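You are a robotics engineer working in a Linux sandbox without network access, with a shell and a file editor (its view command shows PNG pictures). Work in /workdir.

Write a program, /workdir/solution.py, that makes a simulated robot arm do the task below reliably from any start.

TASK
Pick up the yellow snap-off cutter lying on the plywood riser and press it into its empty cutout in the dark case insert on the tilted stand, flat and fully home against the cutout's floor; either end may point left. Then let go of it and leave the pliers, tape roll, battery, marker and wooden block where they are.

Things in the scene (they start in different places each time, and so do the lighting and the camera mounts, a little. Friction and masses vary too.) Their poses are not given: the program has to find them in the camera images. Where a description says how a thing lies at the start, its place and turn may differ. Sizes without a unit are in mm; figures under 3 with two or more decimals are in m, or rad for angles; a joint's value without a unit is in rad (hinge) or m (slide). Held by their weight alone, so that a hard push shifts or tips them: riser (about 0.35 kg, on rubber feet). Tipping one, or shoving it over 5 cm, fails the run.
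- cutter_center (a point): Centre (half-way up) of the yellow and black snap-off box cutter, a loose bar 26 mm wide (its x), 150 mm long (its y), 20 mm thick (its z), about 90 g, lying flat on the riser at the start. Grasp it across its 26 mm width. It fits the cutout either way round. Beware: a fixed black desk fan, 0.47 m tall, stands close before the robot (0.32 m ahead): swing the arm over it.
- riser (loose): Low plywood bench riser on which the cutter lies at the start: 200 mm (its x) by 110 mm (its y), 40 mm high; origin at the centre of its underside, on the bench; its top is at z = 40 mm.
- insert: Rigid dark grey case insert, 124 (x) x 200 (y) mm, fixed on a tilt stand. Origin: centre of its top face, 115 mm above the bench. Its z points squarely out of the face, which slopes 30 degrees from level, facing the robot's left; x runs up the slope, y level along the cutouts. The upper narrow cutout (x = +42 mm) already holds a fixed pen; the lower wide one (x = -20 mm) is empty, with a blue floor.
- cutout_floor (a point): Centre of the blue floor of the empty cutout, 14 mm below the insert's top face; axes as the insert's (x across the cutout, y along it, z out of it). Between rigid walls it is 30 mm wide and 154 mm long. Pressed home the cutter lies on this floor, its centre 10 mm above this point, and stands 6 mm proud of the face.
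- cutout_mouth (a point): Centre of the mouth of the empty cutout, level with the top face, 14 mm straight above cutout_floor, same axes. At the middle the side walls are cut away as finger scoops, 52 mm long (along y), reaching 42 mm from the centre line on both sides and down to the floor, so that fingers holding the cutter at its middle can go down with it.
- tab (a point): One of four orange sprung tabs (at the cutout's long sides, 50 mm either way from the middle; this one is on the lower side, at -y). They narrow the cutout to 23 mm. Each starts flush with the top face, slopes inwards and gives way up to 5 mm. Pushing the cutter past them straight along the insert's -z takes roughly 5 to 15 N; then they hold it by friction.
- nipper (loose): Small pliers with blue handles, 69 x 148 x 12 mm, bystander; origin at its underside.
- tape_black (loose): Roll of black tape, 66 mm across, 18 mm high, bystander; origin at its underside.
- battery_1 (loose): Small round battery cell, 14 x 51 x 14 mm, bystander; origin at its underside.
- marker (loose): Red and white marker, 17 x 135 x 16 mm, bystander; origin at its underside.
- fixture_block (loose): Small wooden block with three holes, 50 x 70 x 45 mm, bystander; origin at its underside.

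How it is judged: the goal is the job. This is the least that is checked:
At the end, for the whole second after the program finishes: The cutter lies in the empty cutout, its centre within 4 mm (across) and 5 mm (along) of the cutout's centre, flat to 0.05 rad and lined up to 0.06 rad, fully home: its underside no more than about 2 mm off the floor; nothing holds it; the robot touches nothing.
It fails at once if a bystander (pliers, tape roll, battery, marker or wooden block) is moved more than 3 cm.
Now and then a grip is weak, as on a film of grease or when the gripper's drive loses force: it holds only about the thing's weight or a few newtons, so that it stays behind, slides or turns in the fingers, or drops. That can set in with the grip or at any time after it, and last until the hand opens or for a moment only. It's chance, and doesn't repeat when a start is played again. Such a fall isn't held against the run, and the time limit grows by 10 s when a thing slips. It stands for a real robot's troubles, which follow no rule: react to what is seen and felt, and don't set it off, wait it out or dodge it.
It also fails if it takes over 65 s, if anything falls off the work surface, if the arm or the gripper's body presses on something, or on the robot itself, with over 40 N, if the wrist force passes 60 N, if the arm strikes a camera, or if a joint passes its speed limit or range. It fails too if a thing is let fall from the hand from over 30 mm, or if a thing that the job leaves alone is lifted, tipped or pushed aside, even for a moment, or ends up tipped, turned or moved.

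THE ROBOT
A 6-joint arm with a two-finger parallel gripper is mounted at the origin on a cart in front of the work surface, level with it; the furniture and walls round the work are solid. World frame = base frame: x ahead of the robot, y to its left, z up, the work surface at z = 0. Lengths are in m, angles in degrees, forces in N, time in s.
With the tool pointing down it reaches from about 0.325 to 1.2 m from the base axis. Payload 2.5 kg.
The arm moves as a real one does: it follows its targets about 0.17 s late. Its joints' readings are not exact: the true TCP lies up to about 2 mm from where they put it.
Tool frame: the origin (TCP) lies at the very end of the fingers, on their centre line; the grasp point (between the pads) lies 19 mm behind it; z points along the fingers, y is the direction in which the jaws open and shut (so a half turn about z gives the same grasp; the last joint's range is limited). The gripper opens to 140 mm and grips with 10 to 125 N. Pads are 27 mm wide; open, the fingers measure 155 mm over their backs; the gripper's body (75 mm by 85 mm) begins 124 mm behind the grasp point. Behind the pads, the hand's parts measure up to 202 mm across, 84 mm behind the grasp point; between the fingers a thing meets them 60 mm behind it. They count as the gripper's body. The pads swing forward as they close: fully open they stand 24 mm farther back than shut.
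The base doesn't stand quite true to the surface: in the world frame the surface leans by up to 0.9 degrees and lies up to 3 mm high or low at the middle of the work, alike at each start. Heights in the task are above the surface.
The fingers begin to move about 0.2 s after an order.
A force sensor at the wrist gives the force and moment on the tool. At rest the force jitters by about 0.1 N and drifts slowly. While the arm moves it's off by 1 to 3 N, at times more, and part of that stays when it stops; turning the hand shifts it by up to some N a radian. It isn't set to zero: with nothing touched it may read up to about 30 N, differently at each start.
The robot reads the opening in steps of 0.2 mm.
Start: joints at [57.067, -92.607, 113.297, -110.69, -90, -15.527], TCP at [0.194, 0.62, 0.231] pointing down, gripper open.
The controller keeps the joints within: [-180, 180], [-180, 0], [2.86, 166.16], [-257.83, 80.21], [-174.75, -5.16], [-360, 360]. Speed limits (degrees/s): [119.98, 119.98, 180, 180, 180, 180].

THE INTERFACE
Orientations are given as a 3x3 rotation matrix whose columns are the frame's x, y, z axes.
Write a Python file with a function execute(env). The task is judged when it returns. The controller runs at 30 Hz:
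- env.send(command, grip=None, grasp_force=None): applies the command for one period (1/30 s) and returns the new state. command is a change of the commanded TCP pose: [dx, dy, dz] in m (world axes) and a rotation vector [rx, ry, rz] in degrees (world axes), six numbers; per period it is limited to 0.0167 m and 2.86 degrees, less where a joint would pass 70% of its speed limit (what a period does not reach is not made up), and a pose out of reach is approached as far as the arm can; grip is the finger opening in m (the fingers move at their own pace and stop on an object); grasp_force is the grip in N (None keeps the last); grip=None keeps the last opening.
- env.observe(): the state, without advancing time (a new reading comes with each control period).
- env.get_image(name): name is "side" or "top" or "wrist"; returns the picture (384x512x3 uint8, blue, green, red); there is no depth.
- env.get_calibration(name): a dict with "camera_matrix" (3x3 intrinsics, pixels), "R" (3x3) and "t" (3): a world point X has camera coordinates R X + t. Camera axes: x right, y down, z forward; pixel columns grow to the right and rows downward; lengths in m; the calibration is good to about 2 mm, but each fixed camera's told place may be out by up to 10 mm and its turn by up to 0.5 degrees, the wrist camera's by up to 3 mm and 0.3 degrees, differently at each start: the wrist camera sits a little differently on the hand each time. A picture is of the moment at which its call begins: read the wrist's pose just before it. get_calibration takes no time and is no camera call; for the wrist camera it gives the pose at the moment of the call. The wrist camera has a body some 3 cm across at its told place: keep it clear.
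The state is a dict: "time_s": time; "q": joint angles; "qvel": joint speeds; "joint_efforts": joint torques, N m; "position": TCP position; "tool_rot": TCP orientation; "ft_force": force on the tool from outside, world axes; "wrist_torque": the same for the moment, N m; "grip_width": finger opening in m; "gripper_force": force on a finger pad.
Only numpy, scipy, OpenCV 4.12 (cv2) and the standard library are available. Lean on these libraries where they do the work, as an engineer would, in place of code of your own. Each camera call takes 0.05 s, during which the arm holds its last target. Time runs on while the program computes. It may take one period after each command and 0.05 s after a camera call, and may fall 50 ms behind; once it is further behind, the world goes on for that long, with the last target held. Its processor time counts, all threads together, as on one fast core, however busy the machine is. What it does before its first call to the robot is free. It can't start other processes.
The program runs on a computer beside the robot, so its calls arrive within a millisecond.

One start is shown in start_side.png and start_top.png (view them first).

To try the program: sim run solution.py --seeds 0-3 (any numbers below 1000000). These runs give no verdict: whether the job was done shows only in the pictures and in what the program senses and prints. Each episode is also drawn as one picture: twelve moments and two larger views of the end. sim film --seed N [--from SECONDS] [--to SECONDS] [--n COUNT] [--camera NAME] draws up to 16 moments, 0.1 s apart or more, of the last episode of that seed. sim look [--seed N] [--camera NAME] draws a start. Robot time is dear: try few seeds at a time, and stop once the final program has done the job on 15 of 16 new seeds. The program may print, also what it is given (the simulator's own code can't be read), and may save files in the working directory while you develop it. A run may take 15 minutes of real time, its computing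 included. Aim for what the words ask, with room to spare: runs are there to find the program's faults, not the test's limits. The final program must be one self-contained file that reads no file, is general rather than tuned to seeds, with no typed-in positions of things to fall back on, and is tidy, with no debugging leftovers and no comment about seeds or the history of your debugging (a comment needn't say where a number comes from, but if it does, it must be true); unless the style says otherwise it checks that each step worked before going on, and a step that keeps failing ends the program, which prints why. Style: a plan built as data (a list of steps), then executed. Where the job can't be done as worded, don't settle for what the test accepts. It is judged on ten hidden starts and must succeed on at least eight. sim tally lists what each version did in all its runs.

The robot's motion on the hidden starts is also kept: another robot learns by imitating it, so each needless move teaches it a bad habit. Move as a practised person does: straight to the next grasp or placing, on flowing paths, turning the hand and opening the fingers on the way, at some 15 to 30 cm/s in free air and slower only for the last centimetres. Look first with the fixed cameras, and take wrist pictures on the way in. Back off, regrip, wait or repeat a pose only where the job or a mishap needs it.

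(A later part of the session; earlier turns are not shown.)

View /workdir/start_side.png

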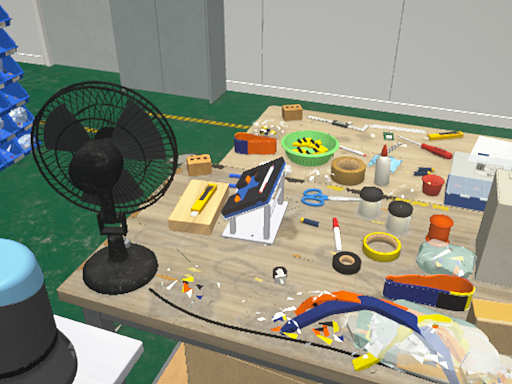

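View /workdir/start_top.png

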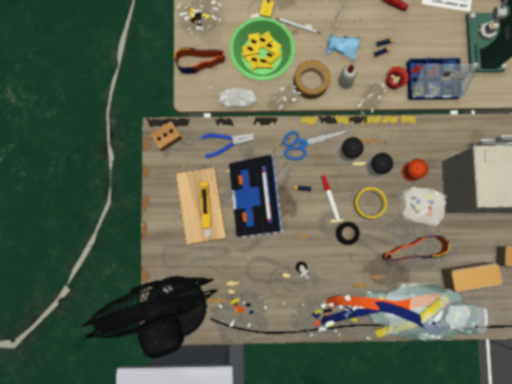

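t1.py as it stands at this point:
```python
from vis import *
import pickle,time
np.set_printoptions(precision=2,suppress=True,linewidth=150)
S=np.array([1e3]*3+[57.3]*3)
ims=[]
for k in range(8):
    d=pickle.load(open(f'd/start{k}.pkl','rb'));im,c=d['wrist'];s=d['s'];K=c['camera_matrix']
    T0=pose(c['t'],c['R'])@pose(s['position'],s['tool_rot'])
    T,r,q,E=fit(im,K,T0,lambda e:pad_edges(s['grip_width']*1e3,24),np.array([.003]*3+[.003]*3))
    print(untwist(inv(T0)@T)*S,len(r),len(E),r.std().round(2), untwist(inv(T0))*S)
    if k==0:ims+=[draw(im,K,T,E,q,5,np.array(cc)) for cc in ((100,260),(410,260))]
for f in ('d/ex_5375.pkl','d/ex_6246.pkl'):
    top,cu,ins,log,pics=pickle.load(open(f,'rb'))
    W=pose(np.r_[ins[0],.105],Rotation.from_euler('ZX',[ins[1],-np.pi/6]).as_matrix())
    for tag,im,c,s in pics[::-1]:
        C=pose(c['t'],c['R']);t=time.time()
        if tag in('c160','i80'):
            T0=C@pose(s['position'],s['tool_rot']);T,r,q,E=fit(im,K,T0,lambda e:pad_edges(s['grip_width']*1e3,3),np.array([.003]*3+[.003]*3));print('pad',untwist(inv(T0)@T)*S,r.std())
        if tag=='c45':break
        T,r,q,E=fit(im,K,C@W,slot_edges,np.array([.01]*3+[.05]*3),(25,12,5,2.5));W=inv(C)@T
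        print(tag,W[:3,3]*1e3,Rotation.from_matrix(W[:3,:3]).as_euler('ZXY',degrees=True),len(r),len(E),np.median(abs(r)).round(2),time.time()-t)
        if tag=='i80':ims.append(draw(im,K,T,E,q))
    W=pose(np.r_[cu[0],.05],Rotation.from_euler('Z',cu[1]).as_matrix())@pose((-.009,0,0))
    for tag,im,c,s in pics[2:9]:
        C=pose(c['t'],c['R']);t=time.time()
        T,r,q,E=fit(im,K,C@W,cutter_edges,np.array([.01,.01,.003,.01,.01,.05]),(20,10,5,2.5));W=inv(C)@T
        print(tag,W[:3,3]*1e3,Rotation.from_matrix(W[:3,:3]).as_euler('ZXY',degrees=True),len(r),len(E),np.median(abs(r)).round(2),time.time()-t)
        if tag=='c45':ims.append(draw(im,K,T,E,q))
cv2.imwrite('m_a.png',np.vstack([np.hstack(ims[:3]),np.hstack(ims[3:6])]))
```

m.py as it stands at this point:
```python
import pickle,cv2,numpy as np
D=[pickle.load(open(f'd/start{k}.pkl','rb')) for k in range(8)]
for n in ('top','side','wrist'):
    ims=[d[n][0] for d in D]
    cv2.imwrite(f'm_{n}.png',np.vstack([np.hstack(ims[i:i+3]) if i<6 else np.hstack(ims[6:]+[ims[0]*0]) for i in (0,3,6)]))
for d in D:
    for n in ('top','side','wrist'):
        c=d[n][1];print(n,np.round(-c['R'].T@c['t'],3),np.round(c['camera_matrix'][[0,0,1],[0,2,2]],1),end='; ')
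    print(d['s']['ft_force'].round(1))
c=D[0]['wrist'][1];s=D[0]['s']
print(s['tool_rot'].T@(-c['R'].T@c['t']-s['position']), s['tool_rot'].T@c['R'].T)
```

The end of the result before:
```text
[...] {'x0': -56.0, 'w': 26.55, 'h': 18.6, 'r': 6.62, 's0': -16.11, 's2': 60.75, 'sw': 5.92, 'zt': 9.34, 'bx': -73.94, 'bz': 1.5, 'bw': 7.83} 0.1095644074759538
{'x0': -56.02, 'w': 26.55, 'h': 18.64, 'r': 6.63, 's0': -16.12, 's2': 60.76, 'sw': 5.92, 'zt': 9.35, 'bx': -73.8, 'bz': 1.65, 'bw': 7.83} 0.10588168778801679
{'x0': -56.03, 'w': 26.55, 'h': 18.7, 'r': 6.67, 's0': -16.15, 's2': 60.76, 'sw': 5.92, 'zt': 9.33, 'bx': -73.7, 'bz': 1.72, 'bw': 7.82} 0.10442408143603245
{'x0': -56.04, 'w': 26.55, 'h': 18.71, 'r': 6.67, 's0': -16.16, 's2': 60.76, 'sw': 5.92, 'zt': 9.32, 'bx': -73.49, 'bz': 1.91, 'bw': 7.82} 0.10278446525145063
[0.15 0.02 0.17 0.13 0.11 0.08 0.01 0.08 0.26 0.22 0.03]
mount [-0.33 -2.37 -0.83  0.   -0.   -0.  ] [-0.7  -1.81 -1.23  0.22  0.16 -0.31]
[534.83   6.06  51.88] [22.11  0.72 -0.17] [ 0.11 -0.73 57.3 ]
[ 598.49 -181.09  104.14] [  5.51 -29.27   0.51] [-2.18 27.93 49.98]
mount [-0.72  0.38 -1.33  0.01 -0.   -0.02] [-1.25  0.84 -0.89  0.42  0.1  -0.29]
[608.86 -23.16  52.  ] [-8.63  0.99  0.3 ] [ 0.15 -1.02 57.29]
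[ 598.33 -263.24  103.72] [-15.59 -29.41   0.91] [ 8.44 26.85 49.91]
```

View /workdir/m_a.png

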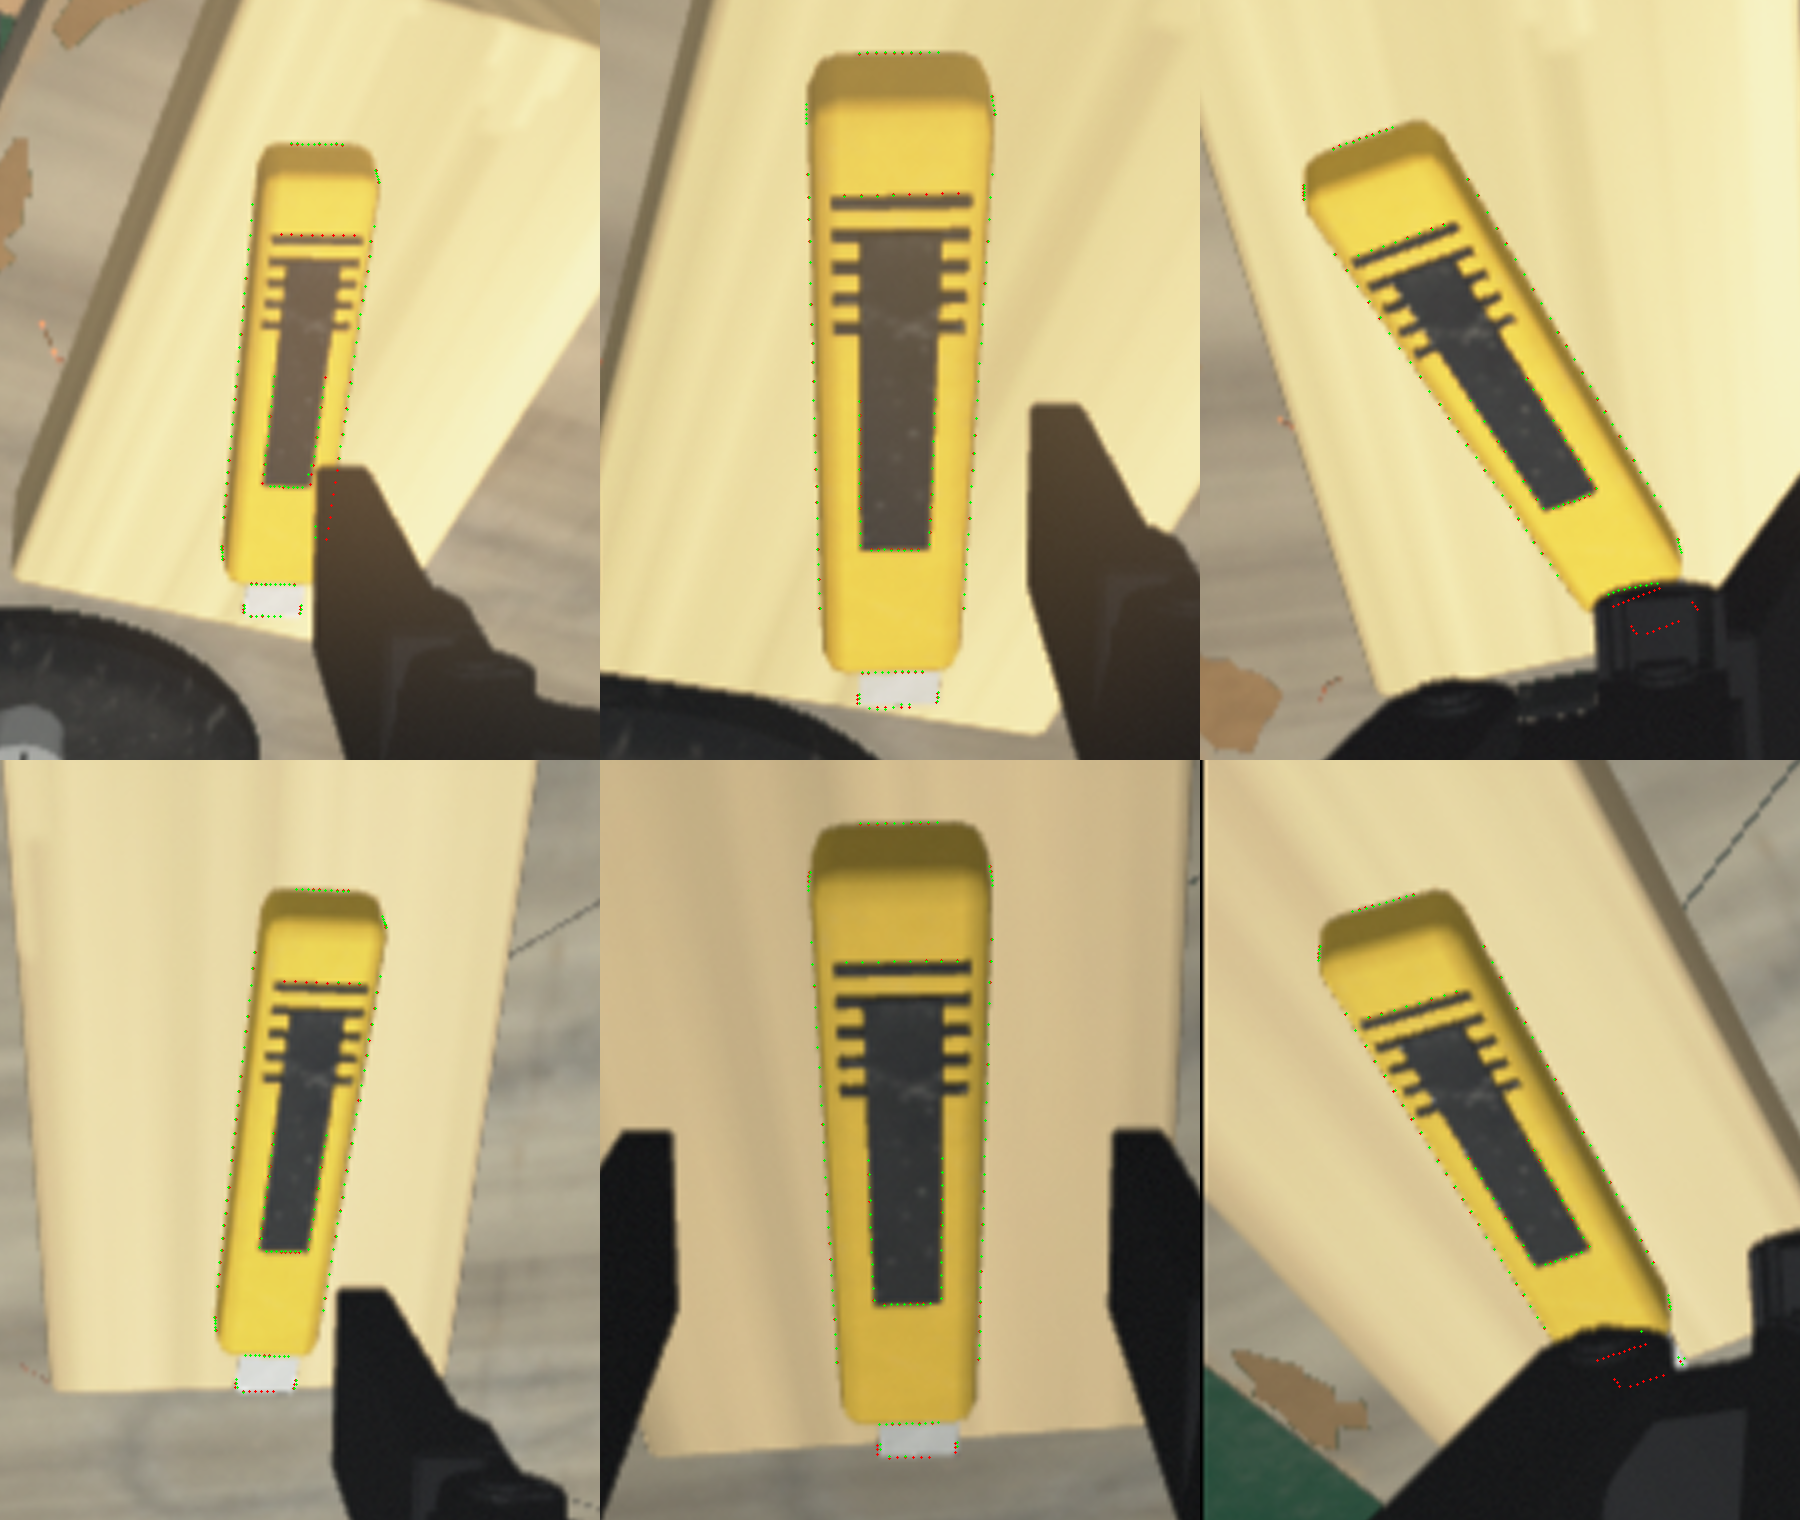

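```bash
cd /workdir; cat > solution.py <<'E'
"""Pick the snap-off cutter from the riser and press it home in the tilted case insert.

The top camera gives rough poses; wrist pictures taken on the way refine them by fitting
edge models.  The hand leans outward about its jaw axis so that the arm clears the fan.

Frames are 4x4 matrices.  Cutter: origin at its centre, x towards the blunt end, z out of the
marked face.  Cutout: origin at the centre of its mouth, x along it and away from the robot,
y down the slope, z out of the face.
"""
import itertools
from collections import namedtuple

import cv2
import numpy as np
from numpy.linalg import inv, norm
from scipy.interpolate import BPoly
from scipy.optimize import least_squares
from scipy.spatial.transform import Rotation

cv2.setNumThreads(1)

MM, DEG, PERIOD = 1e-3, np.pi / 180, 1 / 30
X, Y, Z = np.eye(3)

CUTTER_WIDTH, CUTTER_HALF_HEIGHT = 26 * MM, 10 * MM
RISER_TOP = 40 * MM
CUTOUT_DEPTH, MOUTH_HEIGHT, SLOPE = 14 * MM, 105 * MM, 30 * DEG
HOME = CUTTER_HALF_HEIGHT - CUTOUT_DEPTH      # height of the seated cutter's centre over the mouth
BODY_OFFSET = 9.5 * MM                        # centre of the yellow body, along the cutter

# Keep-out disc round the head of the fixed fan.
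FAN_CENTRE, FAN_AXIS = np.array([0.345, 0, 0.315]), np.array([0.976, 0.218, 0])
FAN_RADIUS, FAN_HALF_DEPTH, FAN_MARGIN = 0.155, 0.04, 0.025

APPROACH_OPENING, RELEASE_OPENING = 56 * MM, 44 * MM
GRIP_FORCE, PRESS_FORCE = 80.0, 26.0


class StepFailed(Exception):
    """A step's check did not hold."""


def require(condition, reason):
    if not condition:
        raise StepFailed(reason)


# ---------------------------------------------------------------- geometry

def frame(position=(0, 0, 0), rotation=np.eye(3)):
    T = np.eye(4)
    T[:3, :3], T[:3, 3] = rotation, position
    return T


def turn(axes, *angles):
    return Rotation.from_euler(axes, angles).as_matrix().reshape(3, 3)


def twist(x):
    return frame(x[:3], cv2.Rodrigues(np.array(x[3:], float))[0])


def untwist(T):
    return np.r_[T[:3, 3], Rotation.from_matrix(T[:3, :3]).as_rotvec()]


def transform(T, points):
    return points @ T[:3, :3].T + T[:3, 3]


def between(A, B, share, turn_share):
    """The frame `share` of the way from A to B in place and `turn_share` of the way in turn."""
    step = untwist(inv(A) @ B)
    return A @ twist(np.r_[share * step[:3], turn_share * step[3:]])


def spread(mm, degrees):
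    return np.r_[np.array(mm) * MM, np.array(degrees) * DEG]


HALF_TURNS = [np.diag([a, b, a * b, 1.0]) for a in (1, -1) for b in (1, -1)]


def alike(T, rotation=np.eye(3)):
    """The half turn that brings the bar's frame T nearest to `rotation`."""
    return max(HALF_TURNS, key=lambda H: np.trace(rotation.T @ (T @ H)[:3, :3]))


def grasp_frame(lean):
    """The hand in the cutter's frame, the pads' lowest corner 4 mm above its underside."""
    height = 4 * MM + 13.5 * MM * np.sin(lean) - CUTTER_HALF_HEIGHT
    return frame((-5 * MM, 0, height), turn("YX", lean, np.pi))


def fan_clearance(hand):
    """Least distance from the arm's links to the fan, with the hand at the given frame."""
    upper, fore = 0.613, 0.571
    wrist = hand[:3, 3] - 0.359 * hand[:3, 2]
    pan = np.arctan2(wrist[1], wrist[0]) - np.arcsin(0.174 / norm(wrist[:2]))
    out, side, _ = turn("Z", pan).T
    back = np.cross(side, hand[:3, 2])
    knuckle = wrist + 0.12 * back / norm(back)
    shoulder = 0.181 * Z + 0.174 * side
    r, h = (knuckle - shoulder) @ out, (knuckle - shoulder) @ Z
    span = np.hypot(r, h)
    lift = np.arctan2(h, r) + np.arccos(min(1, (upper**2 + span**2 - fore**2) / (2 * upper * span)))
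    elbow = shoulder + upper * (np.cos(lift) * out + np.sin(lift) * Z)
    links = [(shoulder, elbow, 0.06), (elbow - 0.135 * side, knuckle - 0.135 * side, 0.045),
             (knuckle - 0.165 * side, knuckle, 0.048), (knuckle, wrist, 0.048)]
    gaps = []
    for a, b, radius in links:
        points = np.linspace(a, b, 25) - FAN_CENTRE
        axial = points @ FAN_AXIS
        radial = norm(points - np.outer(axial, FAN_AXIS), axis=1)
        gaps.append(np.hypot((abs(axial) - FAN_HALF_DEPTH).clip(0),
                             (radial - FAN_RADIUS).clip(0)).min() - radius)
    return min(gaps)


def choose_lean(*places):
    """The least lean of the hand that clears the fan with the cutter at each of these frames."""
    def room(lean):
        return min(FAN_MARGIN, *(fan_clearance(T @ grasp_frame(lean)) for T in places))
    return max(np.arange(25, 46, 2.5) * DEG, key=room)


# ---------------------------------------------------------------- vision

def yellowness(bgr):
    return (np.minimum(bgr[..., 2], 1.2 * bgr[..., 1]) - bgr[..., 0]) / (bgr[..., 2] + 20)


def blueness(bgr):
    return (bgr[..., 0] - bgr[..., 2]) / (bgr[..., 0] + 30)


# Kinds of edge: a feature that falls going outward, its least fall, and its least value inside.
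BLUE_EDGE, YELLOW_EDGE, MARK_EDGE, FINGER_EDGE = range(4)
EDGE_KINDS = {
    BLUE_EDGE: (blueness, 0.15, 0.3),
    YELLOW_EDGE: (yellowness, 0.12, 0.5),
    MARK_EDGE: (lambda bgr: -yellowness(bgr), 0.25, -0.45),
    FINGER_EDGE: (lambda bgr: -np.log(bgr.mean(-1) + 10), 0.3, -4.5),
}


def edge(a, b, outward, kind, spacing):
    """Rows of (point, tangent, outward direction, kind) along a model edge given in mm."""
    along = np.subtract(b, a)
    count = int(norm(along) / spacing) + 2
    rows = np.empty((count, 10))
    rows[:, :3] = (a + np.outer(np.arange(count) / (count - 1), along)) * MM
    rows[:, 3:] = *(along / norm(along)), *outward, kind
    return rows


def cutout_edges(eye):
    """Outline of the blue floor: the foot of each wall that faces the eye, else its rim."""
    walls = [((-22, -42), (22, -42), (0, -1))]
    for sx in (1, -1):
        walls.append(((77 * sx, -11), (77 * sx, 11), (sx, 0)))
        for sy in (1, -1):
            walls += [((26 * sx, 19 * sy), (26 * sx, 38 * sy), (sx, 0)),
                      ((28 * sx, 15 * sy), (35 * sx, 15 * sy), (0, sy)),
                      ((66 * sx, 15 * sy), (74 * sx, 15 * sy), (0, sy))]
    rows = []
    for a, b, outward in walls:
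        z = -CUTOUT_DEPTH / MM if (eye[:2] / MM - a) @ outward < 0 else 0
        rows.append(edge((*a, z), (*b, z), (*outward, 0), BLUE_EDGE, 2.5))
    return np.vstack(rows)


def cutter_edges(eye):
    """Silhouette of the rounded yellow body, and the black marks if their face shows."""
    radius, axes = 6.7, np.eye(3)
    half = np.array([131.0, 26.5, 18.7]) / 2 - radius
    rows = []
    for i, j, k in ((0, 1, 2), (1, 2, 0), (2, 0, 1)):
        for sj, sk in itertools.product((1, -1), repeat=2):
            middle = BODY_OFFSET / MM * X + sj * half[j] * axes[j] + sk * half[k] * axes[k]
            ray = eye / MM - middle
            if (ray[j] * sj > 0) != (ray[k] * sk > 0):
                outward = sj * abs(ray[k]) * axes[j] + sk * abs(ray[j]) * axes[k]
                outward /= norm(outward)
                middle, run = middle + radius * outward, 0.9 * half[i] * axes[i]
                rows.append(edge(middle - run, middle + run, outward, YELLOW_EDGE, (4, 1.5, 3)[i]))
    if eye[2] > 0.35 * norm(eye):
        z = 9.3
        rows += [edge((-16.2, -4, z), (-16.2, 4, z), -X, MARK_EDGE, 1.2),
                 edge((60.8, -8, z), (60.8, 8, z), X, MARK_EDGE, 2),
                 edge((-13, 5.9, z), (30, 5.9, z), Y, MARK_EDGE, 3),
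                 edge((-13, -5.9, z), (30, -5.9, z), -Y, MARK_EDGE, 3)]
    return np.vstack(rows)


def open_pad_edges(_eye):
    """Outline of the fully open pads, in the hand's frame."""
    rows = []
    for s in (1, -1):
        rows += [edge((-11, 70 * s, -24), (11, 70 * s, -24), (0, -s, 1), FINGER_EDGE, 2),
                 edge((-13.5, 70 * s, -27), (-13.5, 70 * s, -54), -X, FINGER_EDGE, 2),
                 edge((12.7, 71.5 * s, -24), (12.7, 75 * s, -24), Z, FINGER_EDGE, 1)]
    return np.vstack(rows)


def box(*ranges):
    return np.array(list(itertools.product(*ranges))) * MM


class View:
    """A picture with its camera; `hidden` marks the pixels that the hand or its load covers."""

    def __init__(self, image, intrinsics, world_to_camera, hand):
        self.image, self.intrinsics, self.hand = image, intrinsics, hand
        self.world_to_camera = world_to_camera
        self.eye = inv(world_to_camera)[:3, 3]
        self.hidden = np.zeros(image.shape[:2], np.uint8)

    def project(self, T, points):
        rays = transform(self.world_to_camera @ T, points) @ self.intrinsics.T
        return rays[:, :2] / rays[:, 2:]

    def hide(self, T, corners):
        hull = cv2.convexHull(np.rint(self.project(T, corners)).astype(np.int32))
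        cv2.fillConvexPoly(self.hidden, hull, 1)

    def hide_fingers(self, opening):
        for s in (1, -1):
            inner = s * opening / 2 / MM
            self.hide(self.hand, box((-15, 15), (inner - s, inner + 9 * s), (-70, 1)))
            self.hide(self.hand, box((-18, 20), (inner, inner + 30 * s), (-110, -42)))

    def blobs(self, feature, level, height):
        """(centre, heading, length, width) of the coloured patches, laid on a level plane."""
        cell, corner, cells = 2 * MM, np.array([0.25, -0.6]), (320, 450)
        plane = np.array([[cell, 0, corner[0]], [0, cell, corner[1]], [0, 0, height], [0, 0, 1]])
        homography = self.intrinsics @ self.world_to_camera[:3] @ plane
        mask = (feature(self.image.astype(np.float32)) > level).astype(np.uint8) * 255
        mask = cv2.warpPerspective(mask, homography, cells, flags=cv2.INTER_LINEAR | cv2.WARP_INVERSE_MAP)
        mask = cv2.morphologyEx((mask > 127).astype(np.uint8), cv2.MORPH_CLOSE, np.ones((7, 7)))
        found = []
        for contour in cv2.findContours(mask, cv2.RETR_EXTERNAL, cv2.CHAIN_APPROX_NONE)[0]:
            m = cv2.moments(contour)
            if m["m00"] > 150:
                variances, axes = np.linalg.eigh([[m["mu20"], m["mu11"]], [m["mu11"], m["mu02"]]])
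                width, length = np.sqrt(12 * variances / m["m00"]) * cell
                centre = corner + cell * np.array([m["m10"], m["m01"]]) / m["m00"]
                heading = np.arctan2(*(axes[::-1, 1] * np.copysign(1, axes[0, 1])))
                found.append((np.r_[centre, height], heading, length, width))
        return found

    def match(self, T, edges, reach):
        """Search `reach` pixels either side of a model's edges for the picture's own.

        Returns the model points matched, their pixels and normals, and how many were in view.
        """
        pixels = self.project(T, edges[:, :3])
        inside = ((pixels > 4) & (pixels < np.array(self.hidden.shape[::-1]) - 5)).all(1)
        inside[inside] = self.hidden[tuple(np.rint(pixels[inside]).astype(int).T[::-1])] == 0
        edges, pixels = edges[inside], pixels[inside]
        if not len(edges):
            return edges[:, :3], pixels, pixels, 0
        tangents, outwards = (self.project(T, edges[:, :3] + MM * edges[:, c:c + 3]) - pixels for c in (3, 6))
        normals = tangents[:, ::-1] * (1, -1) / norm(tangents, axis=1, keepdims=True)
        normals *= np.sign((normals * outwards).sum(1, keepdims=True))
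        offsets = np.arange(-reach - 2, reach + 2.1, 0.5)
        grid = (pixels[:, None] + offsets[:, None] * normals[:, None]).astype(np.float32)
        colours = cv2.remap(self.image, grid, None, cv2.INTER_LINEAR, borderMode=cv2.BORDER_REPLICATE).astype(float)
        falls = np.zeros((len(edges), len(offsets) - 8))
        for kind, (feature, least_fall, least_inside) in EDGE_KINDS.items():
            chosen = edges[:, 9] == kind
            values = feature(colours[chosen])
            fall = values[:, 2:-6] - values[:, 6:-2]
            falls[chosen] = fall * (fall > least_fall) * (values[:, :-8] > least_inside)
        best = (falls * (1 - 0.3 * (offsets[4:-4] / reach) ** 2)).argmax(1)
        # The edge lies where the colour has changed half-way from the inner to the outer one.
        window = np.take_along_axis(colours, (best[:, None] + np.arange(9))[..., None], 1)
        change = window - window[:, -1:]
        share = (change * change[:, :1]).sum(2) / ((change[:, :1] ** 2).sum(2) + 1e-6)
        pixels = pixels + normals * (offsets[best] + np.trapezoid(share.clip(0, 1), dx=0.5))[:, None]
        on_tab = (edges[:, 9] == BLUE_EDGE) & (blueness(window[:, -1]) < -0.2)
        good = (falls.max(1) > 0) & ~on_tab
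        return edges[good, :3], pixels[good], normals[good], len(edges)


class Estimate(namedtuple("Estimate", "pose covariance inliers quality")):
    """A frame, its covariance about its own axes, and how well it fitted the last picture."""

    @classmethod
    def guess(cls, pose, sigma):
        """`sigma` is along and about the axes in which the pose is given."""
        to_own = np.kron(np.eye(2), pose[:3, :3].T)
        return cls(pose, to_own @ np.diag(sigma**2) @ to_own.T, 0, 0.0)

    def loosened(self, sigma):
        return self._replace(covariance=self.covariance + np.diag(sigma**2))

    def moved(self, T):
        return self._replace(pose=T @ self.pose)

    @property
    def seen(self):
        return self.inliers >= 25 and self.quality >= 0.6

    def fitted(self, view, model):
        """This estimate updated by aligning the model's edges with the picture's."""
        pixel_noise = 0.5
        prior = np.linalg.cholesky(inv(self.covariance)).T
        scale = view.intrinsics[0, 0] / norm(view.eye - self.pose[:3, 3])
        blur = np.sqrt(np.diag(self.covariance)) * (1, 1, 1, 0.02, 0.07, 0.07)
        reach = np.clip(2.5 * scale * blur.max(), 3, 24)
        x = np.zeros(6)
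        while True:
            T = self.pose @ twist(x)
            points, pixels, normals, in_view = view.match(T, model(transform(inv(T), view.eye)), round(reach))
            if len(points) < 12:
                return self._replace(inliers=0, quality=0.0)

            def errors(x):
                return ((view.project(self.pose @ twist(x), points) - pixels) * normals).sum(1)

            for softness in (reach / 2, reach / 5):
                weights = 1 / np.hypot(1, errors(x) / softness) / max(pixel_noise, softness)
                fit = least_squares(lambda x: np.r_[weights * errors(x), prior @ x], x,
                                    method="lm", xtol=1e-3, ftol=1e-2)
                x = fit.x
            if reach <= 2:
                inliers = int((abs(errors(x)) < 0.8).sum())
                return Estimate(self.pose @ twist(x), inv(fit.jac.T @ fit.jac), inliers, inliers / in_view)
            reach = max(2, reach / 2.2)


def best_fit(view, guesses, model):
    fits = [guess.fitted(view, model) for guess in guesses]
    return max(fits, key=lambda fit: fit.inliers * fit.quality, default=None)


def blob_like(blobs, length, width):
    """The blob nearest to the given size, or None if none is near it."""
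    def misfit(blob):
        return abs(blob[2] / length - 1) + 0.5 * abs(blob[3] / width - 1)
    blob = min(blobs, key=misfit, default=None)
    return blob if blob is not None and misfit(blob) < 0.4 else None


def cutter_blob(view, height):
    return blob_like(view.blobs(yellowness, 0.55, height), 128 * MM, 26 * MM)


def cutter_on_blob(blob, flip=0.0, roll=0.0):
    """The cutter's frame if the blob is its body."""
    centre, heading, _, _ = blob
    return frame(centre, turn("ZX", heading + flip, roll)) @ frame((-BODY_OFFSET, 0, -5 * MM * np.cos(roll)))


# ---------------------------------------------------------------- robot

class Robot:
    """Keeps the commanded pose, and moves and looks."""

    def __init__(self, env):
        self.env = env
        self.state = env.observe()
        self.target = self.hand
        self.mount_error = np.eye(4)

    @property
    def hand(self):
        return frame(self.state["position"], self.state["tool_rot"])

    @property
    def time(self):
        return self.state["time_s"]

    @property
    def opening(self):
        return self.state["grip_width"]

    def send(self, goal=None, grip=None):
        """One control period towards `goal`, in a step small enough to be followed in full."""
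        goal = self.target if goal is None else goal
        shift = goal[:3, 3] - self.target[:3, 3]
        spin = Rotation.from_matrix(goal[:3, :3] @ self.target[:3, :3].T).as_rotvec()
        share = 1 / max(1, norm(shift) / (14 * MM), norm(spin) / (2.2 * DEG))
        self.target = between(self.target, goal, share, share)
        self.state = self.env.send(share * np.r_[shift, spin / DEG], grip=grip, grasp_force=GRIP_FORCE)

    def wait_until(self, condition, timeout, grip=None):
        end = self.time + timeout
        self.send(grip=grip)
        while not condition() and self.time < end:
            self.send()
        return condition()

    def look(self, name="wrist", masked=True):
        self.state = self.env.observe()
        calibration, hand = self.env.get_calibration(name), self.hand
        camera = frame(calibration["t"], calibration["R"])
        if name == "wrist":
            camera = camera @ hand @ self.mount_error @ inv(hand)
        view = View(self.env.get_image(name), np.array(calibration["camera_matrix"]), camera, hand)
        if name == "wrist" and masked:
            view.hide_fingers(self.opening)
        return view

    def travel(self, goal, leave, arrive, speed, end_speed=0.01, turning=(0, 0.8), grip=None):
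        """Follow a smooth curve to goal(), which may change on the way.

        `leave` and `arrive` are the curve's handles at its two ends and `turning` is the part of
        the way over which the hand turns.  Yields the distances done and left in each period.
        """
        start, aim = self.target, goal()

        def curve(end):
            a, b = start[:3, 3], end[:3, 3]
            return BPoly(np.array([a, a + leave, b + arrive, b])[:, None], [0, 1])

        knots = np.linspace(0, 1, 200)
        steps = norm(np.diff(curve(aim)(knots), axis=0), axis=1) + 1e-9
        done = np.r_[0, np.cumsum(steps)]
        length, angle = done[-1], norm(untwist(inv(start) @ aim)[3:])
        speed = min(speed, 35 * DEG * length * (turning[1] - turning[0]) / (angle + 1e-6))
        speeds = np.sqrt(np.minimum(0.01**2 + 1.0 * done, end_speed**2 + 0.45 * (length - done))).clip(0, speed)
        times = self.env.observe()["time_s"] + np.r_[0, np.cumsum(2 * steps / (speeds[1:] + speeds[:-1]))]
        while True:
            now = self.env.observe()["time_s"] + PERIOD
            aim = between(aim, goal(), 0.25, 0.25)
            gone = np.interp(now, times, done)
            phase = np.interp(gone / length, turning, (0, 1))
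            pose = between(start, aim, 0, phase**2 * (3 - 2 * phase))
            pose[:3, 3] = curve(aim)(np.interp(now, times, knots))
            self.send(pose, grip)
            yield gone, length - gone
            if now >= times[-1] and norm(untwist(inv(self.target) @ goal()) / spread([1] * 3, [1] * 3)) < 0.5:
                return


class Marks:
    """Falling distances at which to take pictures."""

    def __init__(self, *distances):
        self.ahead = list(distances)

    def passed(self, distance):
        count = len(self.ahead)
        self.ahead = [mark for mark in self.ahead if mark < distance]
        return len(self.ahead) < count


# ---------------------------------------------------------------- the job

VIEW_DRIFT = spread([0.4] * 3, [0.15] * 3)    # what a change of viewpoint may add to an estimate


class Job:
    """The steps of the plan, and what they know of the scene."""

    def __init__(self, env):
        self.robot = Robot(env)
        self.cutter = None       # estimate of the cutter in the world
        self.held = None         # estimate of the cutter in the hand
        self.cutout = None       # estimate of the cutout in the world
        self.sighting = None     # where the top camera put the cutter's body, until the wrist has seen it
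        self.lean = None

    # -- knowledge

    def cutter_frame(self):
        return self.cutter.pose @ alike(self.cutter.pose)

    def cutter_in_hand(self):
        return self.held.pose @ alike(self.held.pose, grasp_frame(self.lean)[:3, :3].T)

    def hand_over_cutout(self, height):
        """The hand that holds the cutter square with the cutout, `height` short of home."""
        return self.cutout.pose @ frame((HOME + height) * Z) @ inv(self.cutter_in_hand())

    def off_home(self, cutter):
        """The cutter's shift and turn from home, in the cutout's axes."""
        T = frame(-HOME * Z) @ inv(self.cutout.pose) @ cutter
        return untwist(T @ alike(T))

    def see_cutter(self, view):
        if self.cutter.seen:
            fit = self.cutter.loosened(VIEW_DRIFT).fitted(view, cutter_edges)
        else:
            blob = cutter_blob(view, RISER_TOP + 15 * MM)
            if blob is None or norm(blob[0] - self.cutter.pose[:3, 3]) > 0.06:
                return False
            sigma = spread([4, 4, 3], [0.7, 0.7, 2])
            fit = best_fit(view, [Estimate.guess(cutter_on_blob(blob, flip), sigma) for flip in (0, np.pi)],
                           cutter_edges)
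        if fit.seen:
            self.cutter = fit
            if self.sighting is not None:
                # The top camera's error is much the same at the cutout as at the cutter.
                error = transform(fit.pose, BODY_OFFSET * X) - self.sighting
                self.cutout, self.sighting = self.cutout.moved(frame(error * (1, 1, 0))), None
        return fit.seen

    def see_cutout(self, view, cutter):
        view.hide(cutter, box((-77, 77), (-14, 14), (-10, 10)))
        fit = self.cutout.loosened(VIEW_DRIFT).fitted(view, cutout_edges)
        if fit.seen:
            self.cutout = fit
        return fit.seen

    def see_held(self, view):
        """Measure the cutter in the hand again; it may have slid or turned between the pads."""
        known = self.held.moved(view.hand)
        fit = known.loosened(spread([0.5, 0.1, 0.5], [0.05, 0.3, 0.05])).fitted(view, cutter_edges)
        if fit.quality < 0.8:
            loose = known.loosened(spread([4, 0.3, 4], [0.3, 6, 0.3]))
            fit = max(fit, loose.fitted(view, cutter_edges), key=lambda f: f.inliers * f.quality)
        require(fit.seen, "the cutter is not where it was in the hand")
        self.held, self.cutter = fit.moved(inv(view.hand)), fit

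    def feel_held(self):
        require(abs(self.robot.opening - CUTTER_WIDTH) < 4 * MM, "the cutter has left the fingers")

    # -- steps

    def survey(self):
        robot = self.robot
        top = robot.look("top")
        body = cutter_blob(top, RISER_TOP + 15 * MM)
        floor = blob_like(top.blobs(blueness, 0.33, MOUTH_HEIGHT - CUTOUT_DEPTH * np.cos(SLOPE)), 122 * MM, 54 * MM)
        require(body is not None, "the top camera does not show the cutter")
        require(floor is not None, "the top camera does not show the empty cutout")
        self.sighting = body[0]
        self.cutter = Estimate.guess(cutter_on_blob(body), spread([15, 15, 3], [1, 1, 3]))
        mouth = frame(floor[0], turn("ZX", floor[1], -SLOPE)) @ frame(CUTOUT_DEPTH * Z)
        self.cutout = Estimate.guess(mouth, spread([4, 4, 3], [0.7, 0.7, 2]))
        self.lean = choose_lean(self.cutter_frame(), mouth @ frame(HOME * Z))

    def calibrate(self):
        """Find how the wrist camera sits on the hand from where it sees the pads."""
        view = self.robot.look(masked=False)
        pads = Estimate.guess(view.hand, spread([2] * 3, [0.03] * 3)).fitted(view, open_pad_edges)
        require(pads.seen, "the wrist camera does not show the open fingers")
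        self.robot.mount_error = inv(view.hand) @ pads.pose

    def reach(self):
        robot = self.robot

        def goal():
            return self.cutter_frame() @ grasp_frame(self.lean)

        way = goal()[:3, 3] - robot.target[:3, 3]
        marks, sightings = Marks(0.16, 0.11, 0.07, 0.035), 0
        for _, left in robot.travel(goal, 0.4 * way * (1, 1, 0), -min(0.24, 0.5 * norm(way)) * goal()[:3, 2],
                                    speed=0.28, grip=APPROACH_OPENING):
            if marks.passed(left):
                sightings += self.see_cutter(robot.look())
            require(sightings or left > 0.05, "the wrist camera does not show the cutter")

    def grip(self):
        robot = self.robot
        widths = []

        def closed():
            widths.append(robot.opening)
            return robot.opening < CUTTER_WIDTH + 4 * MM and len(widths) > 3 and np.ptp(widths[-3:]) < 0.3 * MM

        robot.wait_until(closed, 1.5, grip=0.0)
        self.feel_held()
        # The pads centre the cutter and square it up.
        T = inv(robot.hand) @ self.cutter.pose
        flip = alike(T, grasp_frame(self.lean)[:3, :3].T)
        pitch = Rotation.from_matrix((T @ flip)[:3, :3]).as_euler("YXZ")[0]
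        T = frame(T[:3, 3] * (1, 0, 1), turn("YX", pitch, np.pi)) @ flip
        self.held = Estimate(T, np.diag(spread([0.7, 1, 0.7], [0.4, 0.3, 0.4]) ** 2), 0, 0.0)

    def carry(self):
        robot = self.robot
        marks, sightings = Marks(0.10, 0.065, 0.04, 0.02), 0
        lifted = False
        for gone, left in robot.travel(lambda: self.hand_over_cutout(22 * MM), 0.10 * Z, 0.08 * self.cutout.pose[:3, 2],
                                       speed=0.22, end_speed=0.03, turning=(0.08, 0.85)):
            self.feel_held()
            if marks.passed(left) or (gone > 0.04 and not lifted):
                lifted, view = True, robot.look()
                self.see_held(view)
                sightings += self.see_cutout(view, self.cutter.pose)
        require(sightings, "the wrist camera does not show the cutout")

    def press(self):
        robot = self.robot
        normal = self.cutout.pose[:3, 2]
        height = self.off_home(robot.target @ self.held.pose)[2]
        marks, rest = Marks(20 * MM), []
        while True:
            off = self.off_home(robot.hand @ self.held.pose)
            if off[2] > CUTOUT_DEPTH + 2 * MM or not rest:
                rest = rest[-3:] + [robot.state["ft_force"]]
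            force = (robot.state["ft_force"] - np.mean(rest, 0)) @ normal
            if force > PRESS_FORCE or off[2] < -5 * MM:
                break
            if marks.passed(off[2]):
                view = robot.look()
                self.see_held(view)
                self.see_cutout(view, self.cutter.pose)
            speed = np.interp(height, [1 * MM, 5 * MM], [3 * MM, 10 * MM])
            height -= speed * PERIOD * np.clip(1.3 - force / PRESS_FORCE, 0.2, 1)
            robot.send(between(robot.target, self.hand_over_cutout(height), 0.5, 0.5))
            self.feel_held()
        self.see_held(robot.look())
        self.off = self.off_home(self.cutter.pose)

    def release(self):
        robot = self.robot
        require(robot.wait_until(lambda: robot.opening > RELEASE_OPENING - 6 * MM, 1.5, grip=RELEASE_OPENING),
                "the fingers do not open")
        self.held = None

    def withdraw(self):
        robot = self.robot
        away = -0.08 * robot.target[:3, 2]
        goal, marks = frame(away) @ robot.target, Marks(0.04)
        for _, left in robot.travel(lambda: goal, away / 3, -away / 3, speed=0.2):
            if marks.passed(left):
                view = robot.look()
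                self.see_cutter(view)
                self.see_cutout(view, self.cutter.pose)


PLAN = [Job.survey, Job.calibrate, Job.reach, Job.grip, Job.carry, Job.press, Job.release, Job.withdraw]


def execute(env):
    job = Job(env)
    for step in PLAN:
        try:
            step(job)
        except StepFailed as failure:
            print(f"{step.__name__} failed: {failure}")
            return
E
cat > hook.py <<'E'

# ======== development wrapper ========
import pickle, time as _t, traceback, os
np.set_printoptions(precision=2, suppress=True, linewidth=170)
_S=np.array([1e3]*3+[57.3]*3)
LOG=dict(steps=[],views=[],fits=[],ev=[])
_send=Robot.send
def _send2(self,*a,**k):
    _send(self,*a,**k);LOG['steps'].append((self.target.copy(),self.state))
Robot.send=_send2
_look=Robot.look
def _look2(self,*a,**k):
    v=_look(self,*a,**k);v.t=self.time;LOG['views'].append(dict(v.__dict__,opening=self.opening));v.i=len(LOG['views'])-1;return v
Robot.look=_look2
_fit=Estimate.fitted
def _fit2(self,view,model):
    t=_t.process_time();f=_fit(self,view,model);LOG['fits'].append((view.i,model.__name__,tuple(self),tuple(f),_t.process_time()-t));return f
Estimate.fitted=_fit2
_ji=Job.__init__
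def _ji2(self,env):
    _ji(self,env);global JOB;JOB=self
Job.__init__=_ji2
_exec=execute
def execute(env):
    try:_exec(env)
    except Exception:traceback.print_exc()
    j=JOB;c=j.cutout.pose[:3,3]
    name=f'/workdir/d/run_{int(_t.time())%100000}_{int(c[0]*1e3)}_{int(-c[1]*1e3)}.pkl'
    pickle.dump(LOG,open(name,'wb'))
    print(os.path.basename(name),'lean',round(j.lean/DEG,1),'t',round(j.robot.time,1),'final',j.off_home(j.cutter.pose)*_S,'pressed',getattr(j,'off',np.zeros(6))*_S,'fan',round(min(fan_clearance(T) for T,_ in LOG['steps'][::3]),3))
E
cat > an.py <<'E'
import sys,pickle,glob
from solution import *
import solution
np.set_printoptions(precision=2, suppress=True, linewidth=190)
S=np.array([1e3]*3+[57.3]*3)
def load(f):
    L=pickle.load(open(f,'rb'));V=[]
    for d in L['views']:
        v=View.__new__(View);v.__dict__.update(d);V.append(v)
    return L,V
def eul(T):return np.r_[T[:3,3]*1e3,Rotation.from_matrix(T[:3,:3]).as_euler('ZXY',degrees=True)]
def sheet(L,V,idx=None,out='m_a.png',cols=4):
    ims=[]
    for i,v in enumerate(V):
        if idx is not None and i not in idx:continue
        im=v.image.copy();cv2.drawContours(im,cv2.findContours(v.hidden,cv2.RETR_LIST,cv2.CHAIN_APPROX_NONE)[0],-1,(255,0,255),1)
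        for k,m,p,f,dt in L['fits']:
            if k==i and Estimate(*f).seen:
                for u in v.project(f[0],getattr(solution,m)(transform(inv(f[0]),v.eye))[:,:3]):cv2.circle(im,np.rint(u).astype(int),1,(0,0,255) if m=='cutter_edges' else (0,255,0),-1)
        cv2.putText(im,f'{i} t={v.t:.1f}',(5,20),0,.6,(255,255,255),2);ims.append(im)
    while len(ims)%cols:ims.append(ims[0]*0)
    cv2.imwrite(out,np.vstack([np.hstack(ims[i:i+cols]) for i in range(0,len(ims),cols)]))
def fits(L,V):
    for k,m,p,f,dt in L['fits']:
        print(k,f'{V[k].t:.2f}',m[:6],f[2],f'{f[3]:.2f}',eul(f[0]),'d',untwist(inv(p[0])@f[0])*S,'sd',np.sqrt(np.diag(f[1]))*S,f'{dt*1e3:.0f}ms')
def trace(L,t0,t1,every=1):
    co=[f[0] for k,m,p,f,dt in L['fits'] if m=='cutout_edges' and Estimate(*f).seen];co=co[-1] if co else np.eye(4);F0=None
    for T,s in L['steps'][::every]:
        if t0<=s['time_s']<=t1:
            if F0 is None:F0=s['ft_force'];M0=s['wrist_torque']
            print(f"{s['time_s']:.2f}",transform(inv(co),T[:3,3])*1e3,transform(inv(co),s['position'])*1e3,(s['ft_force']-F0)@co[:3,:3],(s['wrist_torque']-M0)@co[:3,:3],f"{s['grip_width']*1e3:.1f} {s['gripper_force']:.0f}")
if __name__=='__main__':
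    L,V=load(glob.glob(f'd/run*{sys.argv[1]}*')[-1]);fits(L,V);sheet(L,V,range(2,99))
    if len(sys.argv)>2:trace(L,float(sys.argv[2]),float(sys.argv[3]),int(sys.argv[4]))
E
cat > t3.py <<'E'
from an import *
import time
class Env:
    def __init__(s,d):s.d=d
    def observe(s):return s.d['s']
    def get_image(s,n):return s.d[n][0]
    def get_calibration(s,n):return s.d[n][1]
for k in range(8):
    j=Job(Env(pickle.load(open(f'd/start{k}.pkl','rb'))));t=time.time();j.survey();t1=time.time();j.calibrate()
    print(eul(j.cutter.pose),eul(j.cutout.pose),j.lean/DEG,untwist(j.robot.mount_error)*S,round(t1-t,3),round(time.time()-t1,3))
E
python3 t3.py && cat solution.py hook.py > dev.py && sim run dev.py --seeds 1
```

```text
[545.74  13.42  50.    -1.26   0.     0.  ] [ 517.43 -188.88  105.    -13.81  -30.      0.  ] 25.0 [-1.21  0.17  0.17 -0.02  0.    0.04] 0.012 0.01
[529.    17.9   50.    21.72   0.     0.  ] [ 593.39 -167.51  105.      4.99  -30.     -0.  ] 29.999999999999996 [-0.4  -2.39 -0.72  0.01 -0.   -0.01] 0.007 0.008
[614.88 -21.76  50.    -9.13   0.     0.  ] [ 604.81 -262.56  105.    -16.84  -30.      0.  ] 25.0 [-0.79  0.36 -1.17  0.01 -0.   -0.02] 0.007 0.009
[570.02 -47.93  50.    12.56   0.     0.  ] [ 458.12 -193.38  105.     -2.3   -30.     -0.  ] 35.0 [ 0.96 -0.36 -1.5  -0.   -0.    0.01] 0.007 0.013
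[497.08 -62.55  50.   -18.78   0.     0.  ] [ 588.06 -247.32  105.    -10.42  -30.      0.  ] 25.0 [ 3.12  0.37  0.85 -0.02 -0.    0.03] 0.008 0.008
[533.65 -77.8   50.   -21.9    0.     0.  ] [ 536.52 -222.27  105.     -7.04  -30.      0.  ] 25.0 [ 0.58  0.48 -2.5   0.01 -0.   -0.02] 0.007 0.008
[524.   -21.21  50.   -23.27   0.     0.  ] [ 573.78 -210.91  105.    -14.41  -30.      0.  ] 25.0 [ 1.49 -0.27  1.8   0.01 -0.   -0.02] 0.006 0.008
[577.59 -41.92  50.    -4.32   0.     0.  ] [ 457.74 -208.36  105.    -10.16  -30.     -0.  ] 27.5 [ 0.6  -1.02 -1.05  0.01 -0.   -0.02] 0.006 0.008
seed 1: ran (5.5 s)
  peaks (forces smoothed over 0.04 s; joint_speed as a share of its limit): {'wrist_N': 12.0, 'joint_speed': 0.24}
  printed:
    grip failed: the cutter has left the fingers
    run_14775_599_179.pkl lean 30.0 t 4.2 final [-47.98 190.68  53.65  30.5   -4.93  16.72] pressed [0. 0. 0. 0. 0. 0.] fan 0.031
seed 1 drawn, picture: /workdir/pics/film_11_1.png
1 run
```

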